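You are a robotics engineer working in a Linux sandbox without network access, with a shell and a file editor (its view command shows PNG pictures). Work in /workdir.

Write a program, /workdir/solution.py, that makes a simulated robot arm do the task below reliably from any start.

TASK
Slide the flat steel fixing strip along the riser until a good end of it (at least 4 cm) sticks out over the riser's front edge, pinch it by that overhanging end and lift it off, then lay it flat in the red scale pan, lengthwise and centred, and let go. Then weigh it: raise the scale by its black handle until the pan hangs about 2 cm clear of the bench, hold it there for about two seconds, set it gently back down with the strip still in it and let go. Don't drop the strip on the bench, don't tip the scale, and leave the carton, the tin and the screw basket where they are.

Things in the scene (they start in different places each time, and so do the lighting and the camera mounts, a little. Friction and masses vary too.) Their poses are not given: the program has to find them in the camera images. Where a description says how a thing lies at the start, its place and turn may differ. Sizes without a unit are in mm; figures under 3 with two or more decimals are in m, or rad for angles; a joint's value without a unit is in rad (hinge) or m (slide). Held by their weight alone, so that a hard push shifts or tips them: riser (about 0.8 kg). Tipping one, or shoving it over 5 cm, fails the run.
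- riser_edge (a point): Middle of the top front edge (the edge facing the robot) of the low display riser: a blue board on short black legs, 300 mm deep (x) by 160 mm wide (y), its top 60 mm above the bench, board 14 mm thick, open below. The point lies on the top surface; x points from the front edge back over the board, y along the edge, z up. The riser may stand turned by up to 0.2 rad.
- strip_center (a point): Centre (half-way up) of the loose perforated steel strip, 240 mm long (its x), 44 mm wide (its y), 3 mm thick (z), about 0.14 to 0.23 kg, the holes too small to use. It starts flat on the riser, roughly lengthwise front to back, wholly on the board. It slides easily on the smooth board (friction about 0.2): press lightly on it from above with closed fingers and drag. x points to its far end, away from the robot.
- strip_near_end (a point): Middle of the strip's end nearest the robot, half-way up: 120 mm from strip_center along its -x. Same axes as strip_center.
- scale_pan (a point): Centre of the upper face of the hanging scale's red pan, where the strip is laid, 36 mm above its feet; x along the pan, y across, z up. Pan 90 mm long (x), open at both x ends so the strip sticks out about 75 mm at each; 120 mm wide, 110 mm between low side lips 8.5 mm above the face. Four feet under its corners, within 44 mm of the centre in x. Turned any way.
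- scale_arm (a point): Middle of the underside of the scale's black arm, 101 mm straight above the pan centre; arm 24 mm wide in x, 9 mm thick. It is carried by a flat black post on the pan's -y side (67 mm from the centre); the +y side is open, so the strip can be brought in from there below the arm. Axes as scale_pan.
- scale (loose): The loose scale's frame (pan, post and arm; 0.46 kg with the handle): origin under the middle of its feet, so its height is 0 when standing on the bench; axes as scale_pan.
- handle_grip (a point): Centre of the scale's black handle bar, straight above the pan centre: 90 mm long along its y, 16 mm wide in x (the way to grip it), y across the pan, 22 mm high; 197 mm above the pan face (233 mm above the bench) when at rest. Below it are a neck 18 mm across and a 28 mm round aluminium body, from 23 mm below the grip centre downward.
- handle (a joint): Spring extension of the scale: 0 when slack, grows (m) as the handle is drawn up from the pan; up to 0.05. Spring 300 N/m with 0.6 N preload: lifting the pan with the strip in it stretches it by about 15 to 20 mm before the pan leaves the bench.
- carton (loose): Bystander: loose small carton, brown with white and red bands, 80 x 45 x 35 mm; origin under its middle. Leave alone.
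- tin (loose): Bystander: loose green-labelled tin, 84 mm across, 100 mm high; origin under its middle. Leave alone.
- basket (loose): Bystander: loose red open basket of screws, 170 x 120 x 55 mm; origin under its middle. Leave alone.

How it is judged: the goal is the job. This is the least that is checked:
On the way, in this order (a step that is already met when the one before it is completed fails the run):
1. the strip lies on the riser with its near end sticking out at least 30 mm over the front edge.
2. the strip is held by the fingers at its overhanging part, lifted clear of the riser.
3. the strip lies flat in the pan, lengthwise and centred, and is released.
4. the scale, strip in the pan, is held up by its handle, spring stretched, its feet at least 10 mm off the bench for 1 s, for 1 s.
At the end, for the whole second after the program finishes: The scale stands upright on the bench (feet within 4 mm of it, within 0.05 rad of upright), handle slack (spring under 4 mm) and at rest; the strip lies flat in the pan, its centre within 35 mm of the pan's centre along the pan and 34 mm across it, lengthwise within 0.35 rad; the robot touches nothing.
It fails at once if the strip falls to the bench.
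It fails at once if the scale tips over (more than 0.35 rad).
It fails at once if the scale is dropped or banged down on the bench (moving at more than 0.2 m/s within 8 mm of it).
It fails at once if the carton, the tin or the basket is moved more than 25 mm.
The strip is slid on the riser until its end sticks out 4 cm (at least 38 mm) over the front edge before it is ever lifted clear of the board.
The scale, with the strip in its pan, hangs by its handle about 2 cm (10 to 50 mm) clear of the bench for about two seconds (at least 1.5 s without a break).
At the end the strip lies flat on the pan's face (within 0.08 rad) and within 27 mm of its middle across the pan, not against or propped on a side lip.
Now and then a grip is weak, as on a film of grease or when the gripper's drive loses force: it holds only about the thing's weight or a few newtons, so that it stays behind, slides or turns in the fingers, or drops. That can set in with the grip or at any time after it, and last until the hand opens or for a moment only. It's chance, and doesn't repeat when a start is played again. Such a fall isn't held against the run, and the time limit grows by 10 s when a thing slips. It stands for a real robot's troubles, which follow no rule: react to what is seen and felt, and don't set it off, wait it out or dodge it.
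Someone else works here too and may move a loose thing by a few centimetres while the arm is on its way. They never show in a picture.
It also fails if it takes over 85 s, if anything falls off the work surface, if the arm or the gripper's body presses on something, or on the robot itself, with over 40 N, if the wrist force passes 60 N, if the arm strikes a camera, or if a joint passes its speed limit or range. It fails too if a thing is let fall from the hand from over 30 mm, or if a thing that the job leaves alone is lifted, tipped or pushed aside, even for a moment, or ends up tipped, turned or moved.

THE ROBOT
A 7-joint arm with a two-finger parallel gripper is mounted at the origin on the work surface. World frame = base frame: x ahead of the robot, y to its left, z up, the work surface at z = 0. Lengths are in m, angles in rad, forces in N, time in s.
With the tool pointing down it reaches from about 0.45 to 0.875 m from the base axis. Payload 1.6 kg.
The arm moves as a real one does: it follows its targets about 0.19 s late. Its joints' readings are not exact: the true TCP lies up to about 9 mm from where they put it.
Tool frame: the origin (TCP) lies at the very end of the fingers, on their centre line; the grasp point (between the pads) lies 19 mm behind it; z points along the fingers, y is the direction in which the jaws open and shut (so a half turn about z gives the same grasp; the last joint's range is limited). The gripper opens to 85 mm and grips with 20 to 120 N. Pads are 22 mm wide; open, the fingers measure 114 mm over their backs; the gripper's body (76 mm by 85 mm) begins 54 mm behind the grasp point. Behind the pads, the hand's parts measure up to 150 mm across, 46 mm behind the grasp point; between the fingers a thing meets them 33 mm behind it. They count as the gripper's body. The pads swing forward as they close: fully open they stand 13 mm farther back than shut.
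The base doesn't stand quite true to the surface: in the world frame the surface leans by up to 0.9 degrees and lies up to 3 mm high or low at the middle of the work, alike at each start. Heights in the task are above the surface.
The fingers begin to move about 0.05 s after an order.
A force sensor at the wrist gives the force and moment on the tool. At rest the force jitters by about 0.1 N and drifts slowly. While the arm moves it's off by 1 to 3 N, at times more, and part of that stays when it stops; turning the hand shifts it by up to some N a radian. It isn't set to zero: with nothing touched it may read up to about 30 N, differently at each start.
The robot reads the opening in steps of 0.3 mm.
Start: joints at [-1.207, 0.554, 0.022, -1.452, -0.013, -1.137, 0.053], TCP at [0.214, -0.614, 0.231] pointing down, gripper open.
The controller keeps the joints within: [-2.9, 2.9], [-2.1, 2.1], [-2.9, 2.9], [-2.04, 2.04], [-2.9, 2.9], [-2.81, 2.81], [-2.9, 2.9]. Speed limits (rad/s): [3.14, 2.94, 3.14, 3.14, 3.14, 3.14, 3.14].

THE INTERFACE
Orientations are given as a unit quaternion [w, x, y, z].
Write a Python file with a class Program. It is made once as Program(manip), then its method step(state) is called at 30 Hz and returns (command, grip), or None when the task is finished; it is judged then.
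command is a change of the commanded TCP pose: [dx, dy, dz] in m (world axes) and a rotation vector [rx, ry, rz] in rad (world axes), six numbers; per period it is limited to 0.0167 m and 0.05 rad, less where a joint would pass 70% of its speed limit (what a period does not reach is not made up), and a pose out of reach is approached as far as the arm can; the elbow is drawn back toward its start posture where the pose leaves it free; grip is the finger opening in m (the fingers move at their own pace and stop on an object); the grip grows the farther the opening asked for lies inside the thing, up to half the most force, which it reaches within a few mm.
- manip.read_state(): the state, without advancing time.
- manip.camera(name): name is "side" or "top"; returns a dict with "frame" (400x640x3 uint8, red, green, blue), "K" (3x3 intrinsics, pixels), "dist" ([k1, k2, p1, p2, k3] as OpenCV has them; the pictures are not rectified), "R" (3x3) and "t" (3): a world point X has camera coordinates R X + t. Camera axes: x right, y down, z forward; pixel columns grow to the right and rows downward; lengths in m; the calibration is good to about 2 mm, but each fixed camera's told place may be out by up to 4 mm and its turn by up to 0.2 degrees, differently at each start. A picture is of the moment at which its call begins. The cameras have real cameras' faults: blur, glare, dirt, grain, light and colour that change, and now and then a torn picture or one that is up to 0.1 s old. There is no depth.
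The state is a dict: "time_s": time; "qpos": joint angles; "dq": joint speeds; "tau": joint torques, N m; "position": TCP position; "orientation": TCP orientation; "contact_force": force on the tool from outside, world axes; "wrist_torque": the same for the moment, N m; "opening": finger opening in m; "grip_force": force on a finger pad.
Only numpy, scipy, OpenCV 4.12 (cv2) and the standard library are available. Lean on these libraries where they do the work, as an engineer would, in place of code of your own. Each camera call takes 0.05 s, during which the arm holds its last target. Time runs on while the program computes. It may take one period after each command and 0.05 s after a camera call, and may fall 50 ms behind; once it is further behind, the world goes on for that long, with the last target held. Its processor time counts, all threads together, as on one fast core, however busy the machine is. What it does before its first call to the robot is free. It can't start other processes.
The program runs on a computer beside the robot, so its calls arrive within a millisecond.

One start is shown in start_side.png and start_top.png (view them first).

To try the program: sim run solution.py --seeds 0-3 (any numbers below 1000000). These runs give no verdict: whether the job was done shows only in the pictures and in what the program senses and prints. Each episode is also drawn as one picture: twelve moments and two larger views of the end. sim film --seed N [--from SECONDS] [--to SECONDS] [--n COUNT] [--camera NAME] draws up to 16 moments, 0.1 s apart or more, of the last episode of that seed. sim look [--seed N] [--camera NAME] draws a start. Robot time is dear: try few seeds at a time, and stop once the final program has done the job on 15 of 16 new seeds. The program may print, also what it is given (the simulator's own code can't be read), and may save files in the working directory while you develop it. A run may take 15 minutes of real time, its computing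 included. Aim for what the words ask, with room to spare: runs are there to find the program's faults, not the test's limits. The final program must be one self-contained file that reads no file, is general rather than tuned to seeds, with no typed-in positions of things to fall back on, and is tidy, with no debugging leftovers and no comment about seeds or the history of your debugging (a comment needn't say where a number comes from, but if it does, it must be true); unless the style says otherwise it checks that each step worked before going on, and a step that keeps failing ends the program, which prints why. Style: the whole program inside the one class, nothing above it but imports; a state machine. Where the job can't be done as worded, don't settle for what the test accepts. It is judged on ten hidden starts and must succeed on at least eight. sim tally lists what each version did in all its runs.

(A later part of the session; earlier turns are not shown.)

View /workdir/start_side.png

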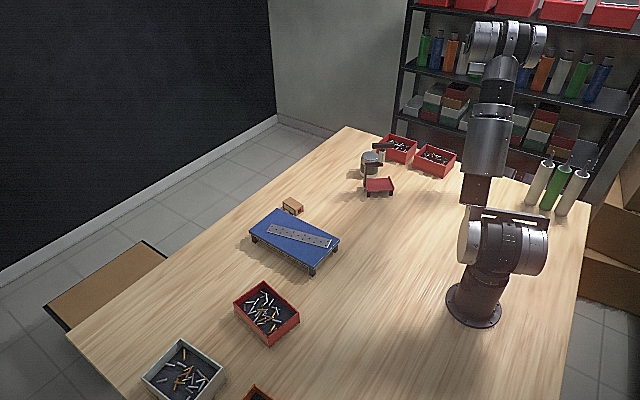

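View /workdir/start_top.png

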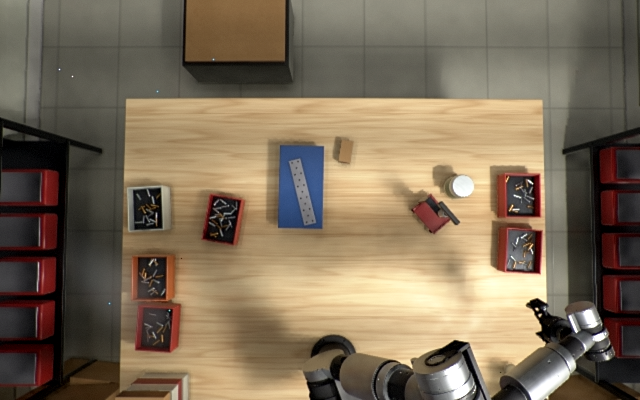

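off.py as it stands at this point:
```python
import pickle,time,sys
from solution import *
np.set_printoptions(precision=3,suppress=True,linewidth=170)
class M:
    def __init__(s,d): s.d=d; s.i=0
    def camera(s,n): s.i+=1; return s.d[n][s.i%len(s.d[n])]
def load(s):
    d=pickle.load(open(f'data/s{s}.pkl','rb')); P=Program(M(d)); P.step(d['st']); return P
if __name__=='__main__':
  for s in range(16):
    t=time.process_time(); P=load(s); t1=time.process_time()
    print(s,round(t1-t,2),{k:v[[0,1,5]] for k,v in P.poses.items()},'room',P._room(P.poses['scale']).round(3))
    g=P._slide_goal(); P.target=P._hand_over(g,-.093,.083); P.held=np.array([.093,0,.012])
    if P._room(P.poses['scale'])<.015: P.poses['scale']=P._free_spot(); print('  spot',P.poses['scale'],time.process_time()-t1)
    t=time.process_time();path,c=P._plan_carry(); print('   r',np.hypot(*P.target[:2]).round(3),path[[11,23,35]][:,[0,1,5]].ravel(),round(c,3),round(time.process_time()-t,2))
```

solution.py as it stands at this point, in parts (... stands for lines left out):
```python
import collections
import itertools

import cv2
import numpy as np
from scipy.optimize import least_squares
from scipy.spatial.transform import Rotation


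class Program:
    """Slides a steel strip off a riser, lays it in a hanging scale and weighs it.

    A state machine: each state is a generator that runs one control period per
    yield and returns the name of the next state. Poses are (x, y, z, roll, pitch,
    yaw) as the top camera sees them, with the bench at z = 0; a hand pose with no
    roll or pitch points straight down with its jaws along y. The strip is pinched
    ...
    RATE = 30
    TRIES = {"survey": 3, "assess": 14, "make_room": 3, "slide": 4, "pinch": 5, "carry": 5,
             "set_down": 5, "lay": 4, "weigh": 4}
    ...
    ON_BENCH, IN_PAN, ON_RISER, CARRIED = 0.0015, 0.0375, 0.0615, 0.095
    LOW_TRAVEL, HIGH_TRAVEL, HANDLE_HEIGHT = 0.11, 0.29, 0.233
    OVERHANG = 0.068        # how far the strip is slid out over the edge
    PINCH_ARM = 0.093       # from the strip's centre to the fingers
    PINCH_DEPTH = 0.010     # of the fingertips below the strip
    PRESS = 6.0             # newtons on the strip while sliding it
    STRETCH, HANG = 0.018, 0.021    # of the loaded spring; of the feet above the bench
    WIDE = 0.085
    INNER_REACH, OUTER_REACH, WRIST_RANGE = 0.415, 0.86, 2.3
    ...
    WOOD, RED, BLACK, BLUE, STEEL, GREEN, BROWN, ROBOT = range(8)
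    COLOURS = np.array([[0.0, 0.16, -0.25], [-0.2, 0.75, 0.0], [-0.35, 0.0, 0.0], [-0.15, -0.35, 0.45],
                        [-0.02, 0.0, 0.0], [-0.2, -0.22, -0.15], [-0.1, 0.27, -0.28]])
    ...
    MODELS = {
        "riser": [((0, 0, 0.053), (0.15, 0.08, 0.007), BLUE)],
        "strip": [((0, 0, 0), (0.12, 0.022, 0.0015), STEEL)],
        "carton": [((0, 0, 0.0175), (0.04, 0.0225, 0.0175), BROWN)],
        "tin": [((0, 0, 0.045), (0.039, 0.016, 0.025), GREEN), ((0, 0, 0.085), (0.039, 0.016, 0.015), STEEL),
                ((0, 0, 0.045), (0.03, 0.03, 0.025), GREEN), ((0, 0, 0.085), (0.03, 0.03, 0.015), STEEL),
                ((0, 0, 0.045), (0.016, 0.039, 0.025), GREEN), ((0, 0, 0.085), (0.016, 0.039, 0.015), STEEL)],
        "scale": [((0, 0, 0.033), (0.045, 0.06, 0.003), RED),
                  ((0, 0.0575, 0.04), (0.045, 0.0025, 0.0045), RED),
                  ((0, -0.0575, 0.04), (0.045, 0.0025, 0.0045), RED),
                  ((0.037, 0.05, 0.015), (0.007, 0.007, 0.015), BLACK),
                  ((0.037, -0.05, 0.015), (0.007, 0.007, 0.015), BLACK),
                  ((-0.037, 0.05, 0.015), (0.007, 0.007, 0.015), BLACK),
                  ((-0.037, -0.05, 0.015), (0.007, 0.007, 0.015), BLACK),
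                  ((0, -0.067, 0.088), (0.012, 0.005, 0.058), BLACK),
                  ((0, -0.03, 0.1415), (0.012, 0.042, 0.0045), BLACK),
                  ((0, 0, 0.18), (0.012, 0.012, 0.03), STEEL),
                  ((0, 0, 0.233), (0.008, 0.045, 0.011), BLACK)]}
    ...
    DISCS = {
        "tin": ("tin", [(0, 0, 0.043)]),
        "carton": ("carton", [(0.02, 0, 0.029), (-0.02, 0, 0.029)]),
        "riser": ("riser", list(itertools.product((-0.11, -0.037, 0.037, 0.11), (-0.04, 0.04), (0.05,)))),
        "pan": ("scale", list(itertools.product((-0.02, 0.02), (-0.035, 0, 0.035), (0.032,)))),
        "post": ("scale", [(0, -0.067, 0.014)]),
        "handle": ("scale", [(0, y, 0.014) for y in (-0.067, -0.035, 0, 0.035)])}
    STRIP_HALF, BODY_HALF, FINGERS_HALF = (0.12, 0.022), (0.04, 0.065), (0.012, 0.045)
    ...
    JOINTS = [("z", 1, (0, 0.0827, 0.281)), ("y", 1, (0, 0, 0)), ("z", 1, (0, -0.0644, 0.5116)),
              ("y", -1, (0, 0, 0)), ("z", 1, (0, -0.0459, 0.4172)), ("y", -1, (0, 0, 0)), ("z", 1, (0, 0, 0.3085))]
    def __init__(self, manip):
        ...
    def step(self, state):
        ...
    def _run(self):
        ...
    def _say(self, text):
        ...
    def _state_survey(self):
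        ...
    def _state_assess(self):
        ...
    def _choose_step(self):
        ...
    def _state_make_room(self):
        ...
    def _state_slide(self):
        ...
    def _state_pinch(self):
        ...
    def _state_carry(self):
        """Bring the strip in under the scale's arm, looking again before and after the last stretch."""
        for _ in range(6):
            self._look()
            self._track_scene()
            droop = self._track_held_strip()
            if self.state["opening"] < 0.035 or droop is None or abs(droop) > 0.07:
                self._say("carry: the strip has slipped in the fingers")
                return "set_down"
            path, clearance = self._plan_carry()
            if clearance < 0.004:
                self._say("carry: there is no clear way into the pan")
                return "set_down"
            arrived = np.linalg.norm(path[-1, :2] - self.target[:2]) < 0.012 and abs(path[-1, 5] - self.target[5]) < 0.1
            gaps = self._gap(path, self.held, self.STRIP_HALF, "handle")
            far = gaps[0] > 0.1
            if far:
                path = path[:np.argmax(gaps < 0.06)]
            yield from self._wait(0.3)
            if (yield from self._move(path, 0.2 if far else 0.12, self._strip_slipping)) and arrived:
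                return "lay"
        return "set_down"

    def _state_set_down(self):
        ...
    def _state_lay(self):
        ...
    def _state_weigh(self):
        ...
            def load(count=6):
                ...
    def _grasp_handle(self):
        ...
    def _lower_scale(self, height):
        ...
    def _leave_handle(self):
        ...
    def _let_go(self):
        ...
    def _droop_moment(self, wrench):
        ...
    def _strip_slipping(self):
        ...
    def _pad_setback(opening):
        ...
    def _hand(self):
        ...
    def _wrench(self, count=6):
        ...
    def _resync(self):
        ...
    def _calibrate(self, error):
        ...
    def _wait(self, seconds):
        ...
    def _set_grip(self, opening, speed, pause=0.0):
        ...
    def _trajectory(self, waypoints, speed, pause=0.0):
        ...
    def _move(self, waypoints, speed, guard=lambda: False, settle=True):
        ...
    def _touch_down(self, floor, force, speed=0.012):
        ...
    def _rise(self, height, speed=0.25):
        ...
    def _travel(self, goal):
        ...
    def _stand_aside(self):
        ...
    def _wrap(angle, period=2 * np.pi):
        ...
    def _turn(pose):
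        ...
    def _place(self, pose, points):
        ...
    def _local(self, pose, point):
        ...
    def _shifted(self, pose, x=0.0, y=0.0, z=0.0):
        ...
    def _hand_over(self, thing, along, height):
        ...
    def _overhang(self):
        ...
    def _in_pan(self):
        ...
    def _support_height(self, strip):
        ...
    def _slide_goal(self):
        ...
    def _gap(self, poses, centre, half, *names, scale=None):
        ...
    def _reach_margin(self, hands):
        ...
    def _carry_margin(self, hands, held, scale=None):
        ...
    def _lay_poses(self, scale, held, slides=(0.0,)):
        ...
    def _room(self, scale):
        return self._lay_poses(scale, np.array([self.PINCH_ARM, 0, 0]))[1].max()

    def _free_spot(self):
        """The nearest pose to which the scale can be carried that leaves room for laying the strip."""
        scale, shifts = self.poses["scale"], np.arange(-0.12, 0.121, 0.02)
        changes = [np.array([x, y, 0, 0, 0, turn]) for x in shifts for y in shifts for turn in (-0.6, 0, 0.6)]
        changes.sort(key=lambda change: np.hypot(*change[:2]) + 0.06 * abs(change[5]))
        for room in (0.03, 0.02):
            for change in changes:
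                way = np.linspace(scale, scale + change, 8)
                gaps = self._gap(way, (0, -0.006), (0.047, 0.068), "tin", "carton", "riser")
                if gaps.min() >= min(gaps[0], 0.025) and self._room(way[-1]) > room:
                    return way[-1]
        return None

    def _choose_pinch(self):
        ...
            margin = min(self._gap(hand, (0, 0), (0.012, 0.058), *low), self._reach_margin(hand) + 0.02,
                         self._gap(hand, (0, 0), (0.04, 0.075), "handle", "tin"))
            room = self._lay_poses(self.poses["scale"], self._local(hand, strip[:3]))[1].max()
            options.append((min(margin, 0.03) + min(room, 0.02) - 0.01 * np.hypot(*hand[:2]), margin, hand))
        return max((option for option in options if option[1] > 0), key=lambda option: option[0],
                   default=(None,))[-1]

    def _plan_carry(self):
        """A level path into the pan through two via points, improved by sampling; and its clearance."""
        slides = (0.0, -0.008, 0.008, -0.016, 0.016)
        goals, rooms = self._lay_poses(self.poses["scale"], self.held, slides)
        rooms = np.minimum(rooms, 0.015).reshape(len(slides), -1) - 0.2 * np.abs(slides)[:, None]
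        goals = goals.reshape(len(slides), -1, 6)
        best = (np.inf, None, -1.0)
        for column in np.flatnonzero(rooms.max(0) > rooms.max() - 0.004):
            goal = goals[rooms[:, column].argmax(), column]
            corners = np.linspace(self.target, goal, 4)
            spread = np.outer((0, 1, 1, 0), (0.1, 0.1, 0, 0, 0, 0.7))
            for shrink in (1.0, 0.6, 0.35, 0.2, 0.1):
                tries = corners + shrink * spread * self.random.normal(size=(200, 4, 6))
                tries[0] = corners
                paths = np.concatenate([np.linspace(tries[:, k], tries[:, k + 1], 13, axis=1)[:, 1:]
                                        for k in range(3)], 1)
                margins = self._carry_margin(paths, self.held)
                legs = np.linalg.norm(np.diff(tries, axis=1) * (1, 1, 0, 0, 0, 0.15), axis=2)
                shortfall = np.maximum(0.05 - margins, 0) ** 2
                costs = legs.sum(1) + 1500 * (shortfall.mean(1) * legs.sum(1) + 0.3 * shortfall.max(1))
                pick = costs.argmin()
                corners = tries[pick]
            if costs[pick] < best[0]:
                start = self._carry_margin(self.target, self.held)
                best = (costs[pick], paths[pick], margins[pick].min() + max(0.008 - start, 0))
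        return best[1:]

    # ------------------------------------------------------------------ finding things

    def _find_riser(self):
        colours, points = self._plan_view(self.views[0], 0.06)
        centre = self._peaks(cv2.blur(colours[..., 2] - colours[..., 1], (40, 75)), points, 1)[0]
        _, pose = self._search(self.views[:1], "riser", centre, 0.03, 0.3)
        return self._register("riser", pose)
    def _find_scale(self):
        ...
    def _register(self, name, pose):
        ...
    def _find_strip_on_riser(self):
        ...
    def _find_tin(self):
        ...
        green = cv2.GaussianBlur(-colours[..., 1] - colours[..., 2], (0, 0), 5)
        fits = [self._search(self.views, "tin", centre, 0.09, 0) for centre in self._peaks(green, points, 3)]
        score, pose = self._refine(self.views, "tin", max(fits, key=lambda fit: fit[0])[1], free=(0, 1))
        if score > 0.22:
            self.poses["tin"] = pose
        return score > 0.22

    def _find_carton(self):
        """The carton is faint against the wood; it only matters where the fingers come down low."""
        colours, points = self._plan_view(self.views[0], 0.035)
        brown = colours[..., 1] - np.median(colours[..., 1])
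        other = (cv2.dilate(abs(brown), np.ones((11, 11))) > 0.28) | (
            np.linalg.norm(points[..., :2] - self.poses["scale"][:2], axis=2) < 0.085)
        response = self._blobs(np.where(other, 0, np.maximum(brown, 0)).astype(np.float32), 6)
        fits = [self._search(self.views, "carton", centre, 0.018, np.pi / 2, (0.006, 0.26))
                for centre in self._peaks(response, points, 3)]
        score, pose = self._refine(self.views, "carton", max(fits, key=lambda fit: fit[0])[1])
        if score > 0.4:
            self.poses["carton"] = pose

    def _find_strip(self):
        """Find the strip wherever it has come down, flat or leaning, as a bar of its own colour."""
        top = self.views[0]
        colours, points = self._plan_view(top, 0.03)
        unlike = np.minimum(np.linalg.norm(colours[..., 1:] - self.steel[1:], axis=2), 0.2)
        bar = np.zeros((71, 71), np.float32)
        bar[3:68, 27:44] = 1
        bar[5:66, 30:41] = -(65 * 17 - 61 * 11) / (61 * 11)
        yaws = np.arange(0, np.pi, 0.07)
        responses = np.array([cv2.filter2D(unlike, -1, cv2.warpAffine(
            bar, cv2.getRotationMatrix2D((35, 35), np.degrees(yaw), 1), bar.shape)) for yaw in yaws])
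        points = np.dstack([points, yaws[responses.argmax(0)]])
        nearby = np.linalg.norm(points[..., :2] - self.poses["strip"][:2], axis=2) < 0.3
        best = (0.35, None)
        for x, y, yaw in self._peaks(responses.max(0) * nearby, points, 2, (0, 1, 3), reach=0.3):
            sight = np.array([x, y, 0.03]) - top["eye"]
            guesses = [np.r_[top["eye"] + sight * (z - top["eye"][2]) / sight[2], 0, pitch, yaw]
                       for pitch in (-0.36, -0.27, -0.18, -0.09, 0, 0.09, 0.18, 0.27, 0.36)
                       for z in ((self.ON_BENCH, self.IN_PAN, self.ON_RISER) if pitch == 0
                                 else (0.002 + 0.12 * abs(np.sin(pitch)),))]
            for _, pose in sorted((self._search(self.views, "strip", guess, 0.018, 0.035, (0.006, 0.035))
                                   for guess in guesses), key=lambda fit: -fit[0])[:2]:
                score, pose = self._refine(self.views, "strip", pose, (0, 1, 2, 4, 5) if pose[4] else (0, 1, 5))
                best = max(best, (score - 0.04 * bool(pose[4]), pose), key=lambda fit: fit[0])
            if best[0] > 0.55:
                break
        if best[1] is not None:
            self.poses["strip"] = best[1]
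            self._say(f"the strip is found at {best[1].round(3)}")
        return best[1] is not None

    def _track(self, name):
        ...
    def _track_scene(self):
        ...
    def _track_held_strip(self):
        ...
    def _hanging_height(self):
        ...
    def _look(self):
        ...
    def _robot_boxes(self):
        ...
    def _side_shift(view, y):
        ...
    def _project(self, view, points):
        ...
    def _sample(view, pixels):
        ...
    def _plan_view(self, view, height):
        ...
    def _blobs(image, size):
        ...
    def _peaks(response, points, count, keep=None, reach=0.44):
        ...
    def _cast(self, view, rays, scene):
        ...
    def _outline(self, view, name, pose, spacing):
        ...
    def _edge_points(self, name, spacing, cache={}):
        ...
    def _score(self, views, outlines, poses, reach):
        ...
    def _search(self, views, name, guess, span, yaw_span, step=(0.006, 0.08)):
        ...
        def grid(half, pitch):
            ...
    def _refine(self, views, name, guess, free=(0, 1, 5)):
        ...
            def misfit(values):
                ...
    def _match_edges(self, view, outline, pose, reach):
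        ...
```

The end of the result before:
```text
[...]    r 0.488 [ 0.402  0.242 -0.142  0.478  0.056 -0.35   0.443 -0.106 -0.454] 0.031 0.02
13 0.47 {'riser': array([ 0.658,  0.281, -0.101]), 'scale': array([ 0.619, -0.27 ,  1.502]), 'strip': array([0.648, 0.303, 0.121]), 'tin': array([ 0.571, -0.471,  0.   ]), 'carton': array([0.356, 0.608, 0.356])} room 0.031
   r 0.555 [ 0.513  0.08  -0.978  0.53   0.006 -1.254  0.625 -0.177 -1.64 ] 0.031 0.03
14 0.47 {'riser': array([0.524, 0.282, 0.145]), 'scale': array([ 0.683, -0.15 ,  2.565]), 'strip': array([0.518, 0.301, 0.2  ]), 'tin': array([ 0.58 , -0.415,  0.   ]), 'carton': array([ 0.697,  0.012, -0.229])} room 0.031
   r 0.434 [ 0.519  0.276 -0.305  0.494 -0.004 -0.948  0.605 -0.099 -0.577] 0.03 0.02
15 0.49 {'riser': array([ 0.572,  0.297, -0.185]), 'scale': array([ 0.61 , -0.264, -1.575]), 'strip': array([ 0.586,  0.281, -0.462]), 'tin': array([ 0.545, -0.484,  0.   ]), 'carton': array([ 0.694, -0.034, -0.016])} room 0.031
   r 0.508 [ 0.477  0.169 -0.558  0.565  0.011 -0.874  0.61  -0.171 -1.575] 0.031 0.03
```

```bash
cd /workdir; python3 - <<'E'
s=open('solution.py').read()
a=s.index("    def _plan_carry(self):"); b=s.index("    # ------------------------------------------------------------------ finding things")
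s=s[:a]+'''    def _plan_carry(self, start, held, scale):
        """A level path into the pan through two via points, improved by sampling; and its clearance."""
        slides = (0.0, -0.008, 0.008, -0.016, 0.016)    # off centre only if something has come too close
        goals, rooms = self._lay_poses(scale, held, slides)
        rooms = np.minimum(rooms, 0.012).reshape(len(slides), -1) - 0.2 * np.abs(slides)[:, None]
        goals = goals.reshape(len(slides), -1, 6)
        goals[..., 2] = start[2]
        spread = np.outer((0, 1, 1, 0), (0.1, 0.1, 0, 0, 0, 0.7))
        best = (np.inf, None, -1.0)
        for column in np.flatnonzero(rooms.max(0) > rooms.max() - 0.001):
            corners = np.linspace(start, goals[rooms[:, column].argmax(), column], 4)[None]
            for shrink, count in ((1.0, 1200), (0.5, 50), (0.3, 40), (0.2, 40), (0.1, 30), (0.05, 30)):
                noise = shrink * spread * self.random.normal(size=(count, len(corners), 4, 6))
                noise[0] = 0
                tries = (corners + noise).reshape(-1, 4, 6)
                paths = np.concatenate([np.linspace(tries[:, k], tries[:, k + 1], 13, axis=1)[:, 1:]
                                        for k in range(3)], 1)
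                margins = self._carry_margin(paths, held, scale)
                legs = np.linalg.norm(np.diff(tries, axis=1) * (1, 1, 0, 0, 0, 0.15), axis=2)
                shortfall = np.maximum(0.05 - margins, 0) ** 2
                costs = ((1 + 1500 * shortfall) * np.repeat(legs, 12, 1) / 12).sum(1) + 450 * shortfall.max(1)
                order = np.argsort(costs)[:10]
                corners = tries[order]
            if costs[order[0]] < best[0]:
                cramped = max(0.008 - self._carry_margin(start, held, scale), 0)
                best = (costs[order[0]], paths[order[0]], margins[order[0]].min() + cramped)
        return best[1:]

'''+s[b:]
s=s.replace("self._plan_carry()",'self._plan_carry(self.target, self.held, self.poses["scale"])')
s=s.replace('''        return self._lay_poses(scale, np.array([self.PINCH_ARM, 0, 0]))[1].max()
''','''        """The clearance with which the strip could be brought from the riser and laid in a scale so placed."""
        held = np.array([self.PINCH_ARM, 0, 0])
        room = self._lay_poses(scale, held)[1].max()
        if room < 0.02:
            return room
        start = self._hand_over(self._slide_goal(), -self.PINCH_ARM, self.CARRIED)
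        start[:2] *= max(1.0, 0.47 / np.hypot(*start[:2]))
        return min(room, self._plan_carry(start, held, scale)[1])
''')
s=s.replace("for room in (0.03, 0.02):","for room in (0.027, 0.018):")
a=s.index("    def _find_carton(self):"); b=s.index("    def _find_strip(self):")
s=s[:a]+'''    def _find_carton(self):
        """The carton is faint against the wood; it only matters where the fingers come down low."""
        response = 0
        for view, height in zip(self.views, (0.035, 0.02)):
            colours, points = self._plan_view(view, height)
            colours = colours - np.median(colours, (0, 1))
            coloured = cv2.dilate(cv2.blur(colours[..., 1], (3, 3)), np.ones((5, 5))) > 0.3
            response = response + np.clip(colours[..., 1] - colours[..., 0], 0, 0.25) * ~coloured * (colours[..., 1] > 0.02)
        apart = np.linalg.norm(points[..., :2] - self.poses["scale"][:2], axis=2)
        response = self._blobs(response.astype(np.float32), 6) * (apart > 0.085) * (apart < 0.5)
        fits = [self._search(self.views, "carton", centre, 0.018, np.pi / 2, (0.006, 0.26))
                for centre in self._peaks(response, points, 5)]
        score, pose = self._refine(self.views, "carton", max(fits, key=lambda fit: fit[0])[1])
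        if score > 0.4:
            self.poses["carton"] = pose

'''+s[b:]
open('solution.py','w').write(s)
s=open('off.py').read()
s=s.replace("P._plan_carry()","P._plan_carry(P.target,P.held,P.poses['scale'])").replace("{k:v[[0,1,5]] for k,v in P.poses.items()}","P.poses.get('carton')")
open('off.py','w').write(s)
E
export OMP_NUM_THREADS=1 OPENBLAS_NUM_THREADS=1; python3 off.py
cat > dev.py <<'E'
"""Builds run.py: the solution plus logging of states and pictures."""
import sys
s=open('solution.py').read().replace("class Program:","class Base:")
s+='''

import pickle, time, copy
class Program(Base):
    HOOK = %r
    def __init__(self, manip):
        outer=self; self.log=[]; self.looks=[]; self.cur=''; self.file='data/run_%%d.pkl'%%(time.time()*1000); self.mem={}
        super().__init__(manip)
        for n in self.TRIES:
            def mk(n,f):
                def g():
                    self.cur=n; self._say('> '+n); return (yield from f())
                return g
            setattr(self,'_state_'+n,mk(n,getattr(self,'_state_'+n)))
    def _look(self):
        real=self.manip; shots={'top':[],'side':[]}
        class M:
            def camera(s,n):
                c=real.camera(n); shots[n].append(c); return c
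        self.manip=M(); super()._look(); self.manip=real
        self.looks.append(dict(shots=shots,st=self.state,cur=self.cur,before=copy.deepcopy(self.poses),offset=self.offset.copy(),shifts=self.side_shifts,target=self.target.copy(),held=copy.copy(self.held),steel=self.steel))
        self.fresh=True
    def _track(self,name):
        old=self.poses[name].copy(); r=super()._track(name); d=self.poses[name]-old
        if not r or abs(d[:2]).max()>.004 or abs(d[5])>.05: self._say(f'   track {name} {r} {d[[0,1,5]].round(3)}')
        return r
    def _track_held_strip(self):
        r=super()._track_held_strip(); self._say(f'   held {self.held.round(4)} droop {r and round(r,3)} offset {self.offset[:3].round(4)}'); return r
    def _calibrate(self,e):
        super()._calibrate(e)
        if self.cur!='carry': self._say(f'   calib {np.round(e,4)}')
    def step(self,st):
        self.fresh=False
        try: r=super().step(st)
        except Exception:
            import traceback; print(traceback.format_exc()); r=None
        if self.fresh: self.looks[-1]['after']=copy.deepcopy(self.poses)
        if r is not None and self.HOOK:
            env=dict(self=self,st=st,grip=r[1],np=np,mem=self.mem); exec(self.HOOK,env); r=(r[0],env['grip'])
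        self.log.append(dict(st,target=self.target.copy(),offset=self.offset.copy(),cur=self.cur,grip=self.grip))
        if r is None or (st['time_s']>84.5 and 'dumped' not in self.mem):
            self.mem['dumped']=1; pickle.dump((self.log,self.looks),open(self.file,'wb'))
        return r
''' % (open(sys.argv[1]).read() if len(sys.argv)>1 else '')
open('run.py','w').write(s)
E
cat > go.sh <<'E'
#!/bin/bash
# usage: go.sh "seeds" [hook]
python3 dev.py $2
for s in $1; do rm -f data/run_*; sim run run.py --seeds $s; mv data/run_* data/r$s.pkl 2>/dev/null; done
E
chmod +x go.sh; ./go.sh 2
```

```text
0 0.56 [ 0.719 -0.024  0.     0.     0.    -0.153] room 0.002
  spot [ 0.536 -0.111  0.     0.     0.    -0.03 ] 0.23867328099999996
   r 0.546 [ 0.481  0.164 -0.229  0.456  0.011 -0.192  0.443 -0.108 -0.03 ] 0.031 0.06
1 0.54 [ 0.691 -0.035  0.     0.     0.     0.079] room 0.03
   r 0.524 [ 0.467  0.029 -1.633  0.425 -0.249 -0.549  0.495 -0.284  0.28 ] 0.031 0.06
2 0.54 [ 0.731 -0.018  0.     0.     0.     0.159] room 0.031
   r 0.476 [ 0.498  0.048 -0.477  0.561 -0.075 -0.613  0.571 -0.114 -0.667] 0.031 0.06
3 0.56 [ 0.71  -0.042  0.     0.     0.     0.321] room 0.031
   r 0.478 [ 0.813 -0.033  0.513  0.772 -0.311  0.95   0.628 -0.272  1.458] 0.028 0.06
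4 0.55 [0.82  0.079 0.    0.    0.    0.178] room 0.031
   r 0.463 [ 0.45   0.118  0.011  0.513 -0.127  0.495  0.564 -0.175  0.666] 0.031 0.05
5 0.54 [ 0.681 -0.031  0.     0.     0.     0.304] room 0.031
   r 0.516 [ 0.505 -0.002 -0.704  0.513 -0.101 -1.194  0.504 -0.14  -1.381] 0.031 0.05
6 0.57 None room 0.031
   r 0.473 [ 0.463  0.058  0.019  0.466 -0.131  0.012  0.477 -0.188  0.028] 0.031 0.05
7 0.55 [ 0.694 -0.006  0.     0.     0.    -0.174] room 0.031
   r 0.506 [ 0.491 -0.059 -1.594  0.526 -0.199 -2.227  0.543 -0.238 -2.313] 0.031 0.11
8 0.57 [ 0.723 -0.011  0.     0.     0.     0.342] room -0.022
  spot [ 0.46  -0.316  0.     0.     0.    -1.98 ] 0.13000142799999992
   r 0.499 [ 0.482 -0.051 -1.149  0.507 -0.17  -1.802  0.497 -0.231 -1.98 ] 0.031 0.06
9 0.56 [ 0.68  -0.033  0.     0.     0.    -0.133] room -0.007
  spot [ 0.463 -0.335  0.     0.     0.    -2.194] 0.7356828199999992
   r 0.503 [ 0.51   0.029 -0.811  0.537 -0.22  -2.037  0.517 -0.26  -2.194] 0.031 0.12
10 0.57 [ 0.683 -0.018  0.     0.     0.     0.158] room 0.015
   r 0.486 [ 0.519  0.07  -0.843  0.615 -0.172 -2.189  0.592 -0.206 -2.558] 0.015 0.12
11 0.74 [ 0.672 -0.05   0.     0.     0.     0.034] room 0.027
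   r 0.519 [ 0.457 -0.036 -1.293  0.444 -0.141 -1.106  0.49  -0.253 -0.757] 0.028 0.06
12 0.57 [ 0.664 -0.048  0.     0.     0.     0.213] room 0.031
   r 0.488 [ 0.436  0.165 -0.238  0.473  0.007 -0.374  0.443 -0.106 -0.454] 0.031 0.06
13 0.56 [0.709 0.015 0.    0.    0.    0.236] room 0.031
   r 0.555 [ 0.505  0.133 -0.757  0.585 -0.112 -1.578  0.625 -0.177 -1.64 ] 0.031 0.13
14 0.56 [ 0.697  0.012  0.     0.     0.    -0.229] room 0.031
   r 0.434 [ 0.522  0.278 -0.427  0.505 -0.002 -0.975  0.605 -0.099 -0.577] 0.031 0.06
15 0.56 [ 0.694 -0.034  0.     0.     0.    -0.016] room 0.031
   r 0.508 [ 0.459  0.191 -0.63   0.615 -0.153 -1.45   0.61  -0.171 -1.575] 0.031 0.12
seed 2: ran (48.73 s, 1.79 s of it while the program computed)
  peaks (forces smoothed over 0.04 s; joint_speed as a share of its limit): {'wrist_N': 11.67, 'joint_speed': 0.38}; upsets: ['scale was moved 19 mm at 21.9 s']
  printed:
      0.0 s  > survey
      0.8 s  > slide
      7.0 s     calib [ 0.      0.     -0.0007]
     11.4 s  > assess
     11.4 s     track strip True [0.004 0.003 0.036]
     11.8 s  > pinch
     17.5 s  pinch: the strip's weight puts 0.14 N m on the wrist
     17.5 s  > carry
     17.5 s     held [ 0.0919 -0.      0.0235] droop 0.054 offset [-0.0001 -0.0005 -0.0007]
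     20.3 s     held [ 0.0916 -0.      0.0235] droop 0.062 offset [ 0.     -0.0003 -0.0007]
     23.0 s     track scale True [ 0.016 -0.009 -0.005]
     23.0 s     held [ 0.0891 -0.      0.0235] droop 0.059 offset [ 0.0001 -0.0002 -0.0007]
     24.8 s     held [ 0.0892 -0.      0.0235] droop 0.044 offset [ 0.0028  0.0032 -0.0007]
     25.9 s  > lay
     29.2 s  lay: contact -4 mm from where it was expected
     29.2 s     calib [ 0.      0.     -0.0041]
     32.7 s  > assess
     33.1 s  the strip lies -1 mm along, -1 mm across, +0.01 rad in the pan
     33.1 s  > weigh
     38.3 s     calib [-0.0066  0.0054  0.    ]
     42.7 s  weigh: 11.4 N, feet 23 mm up
     46.8 s  > assess
     47.3 s  the strip lies +1 mm along, +0 mm across, -0.02 rad in the pan
     47.3 s  done: the strip is weighed and lies in the pan
seed 2 drawn, picture: /workdir/pics/film_20_2.png
1 run
```

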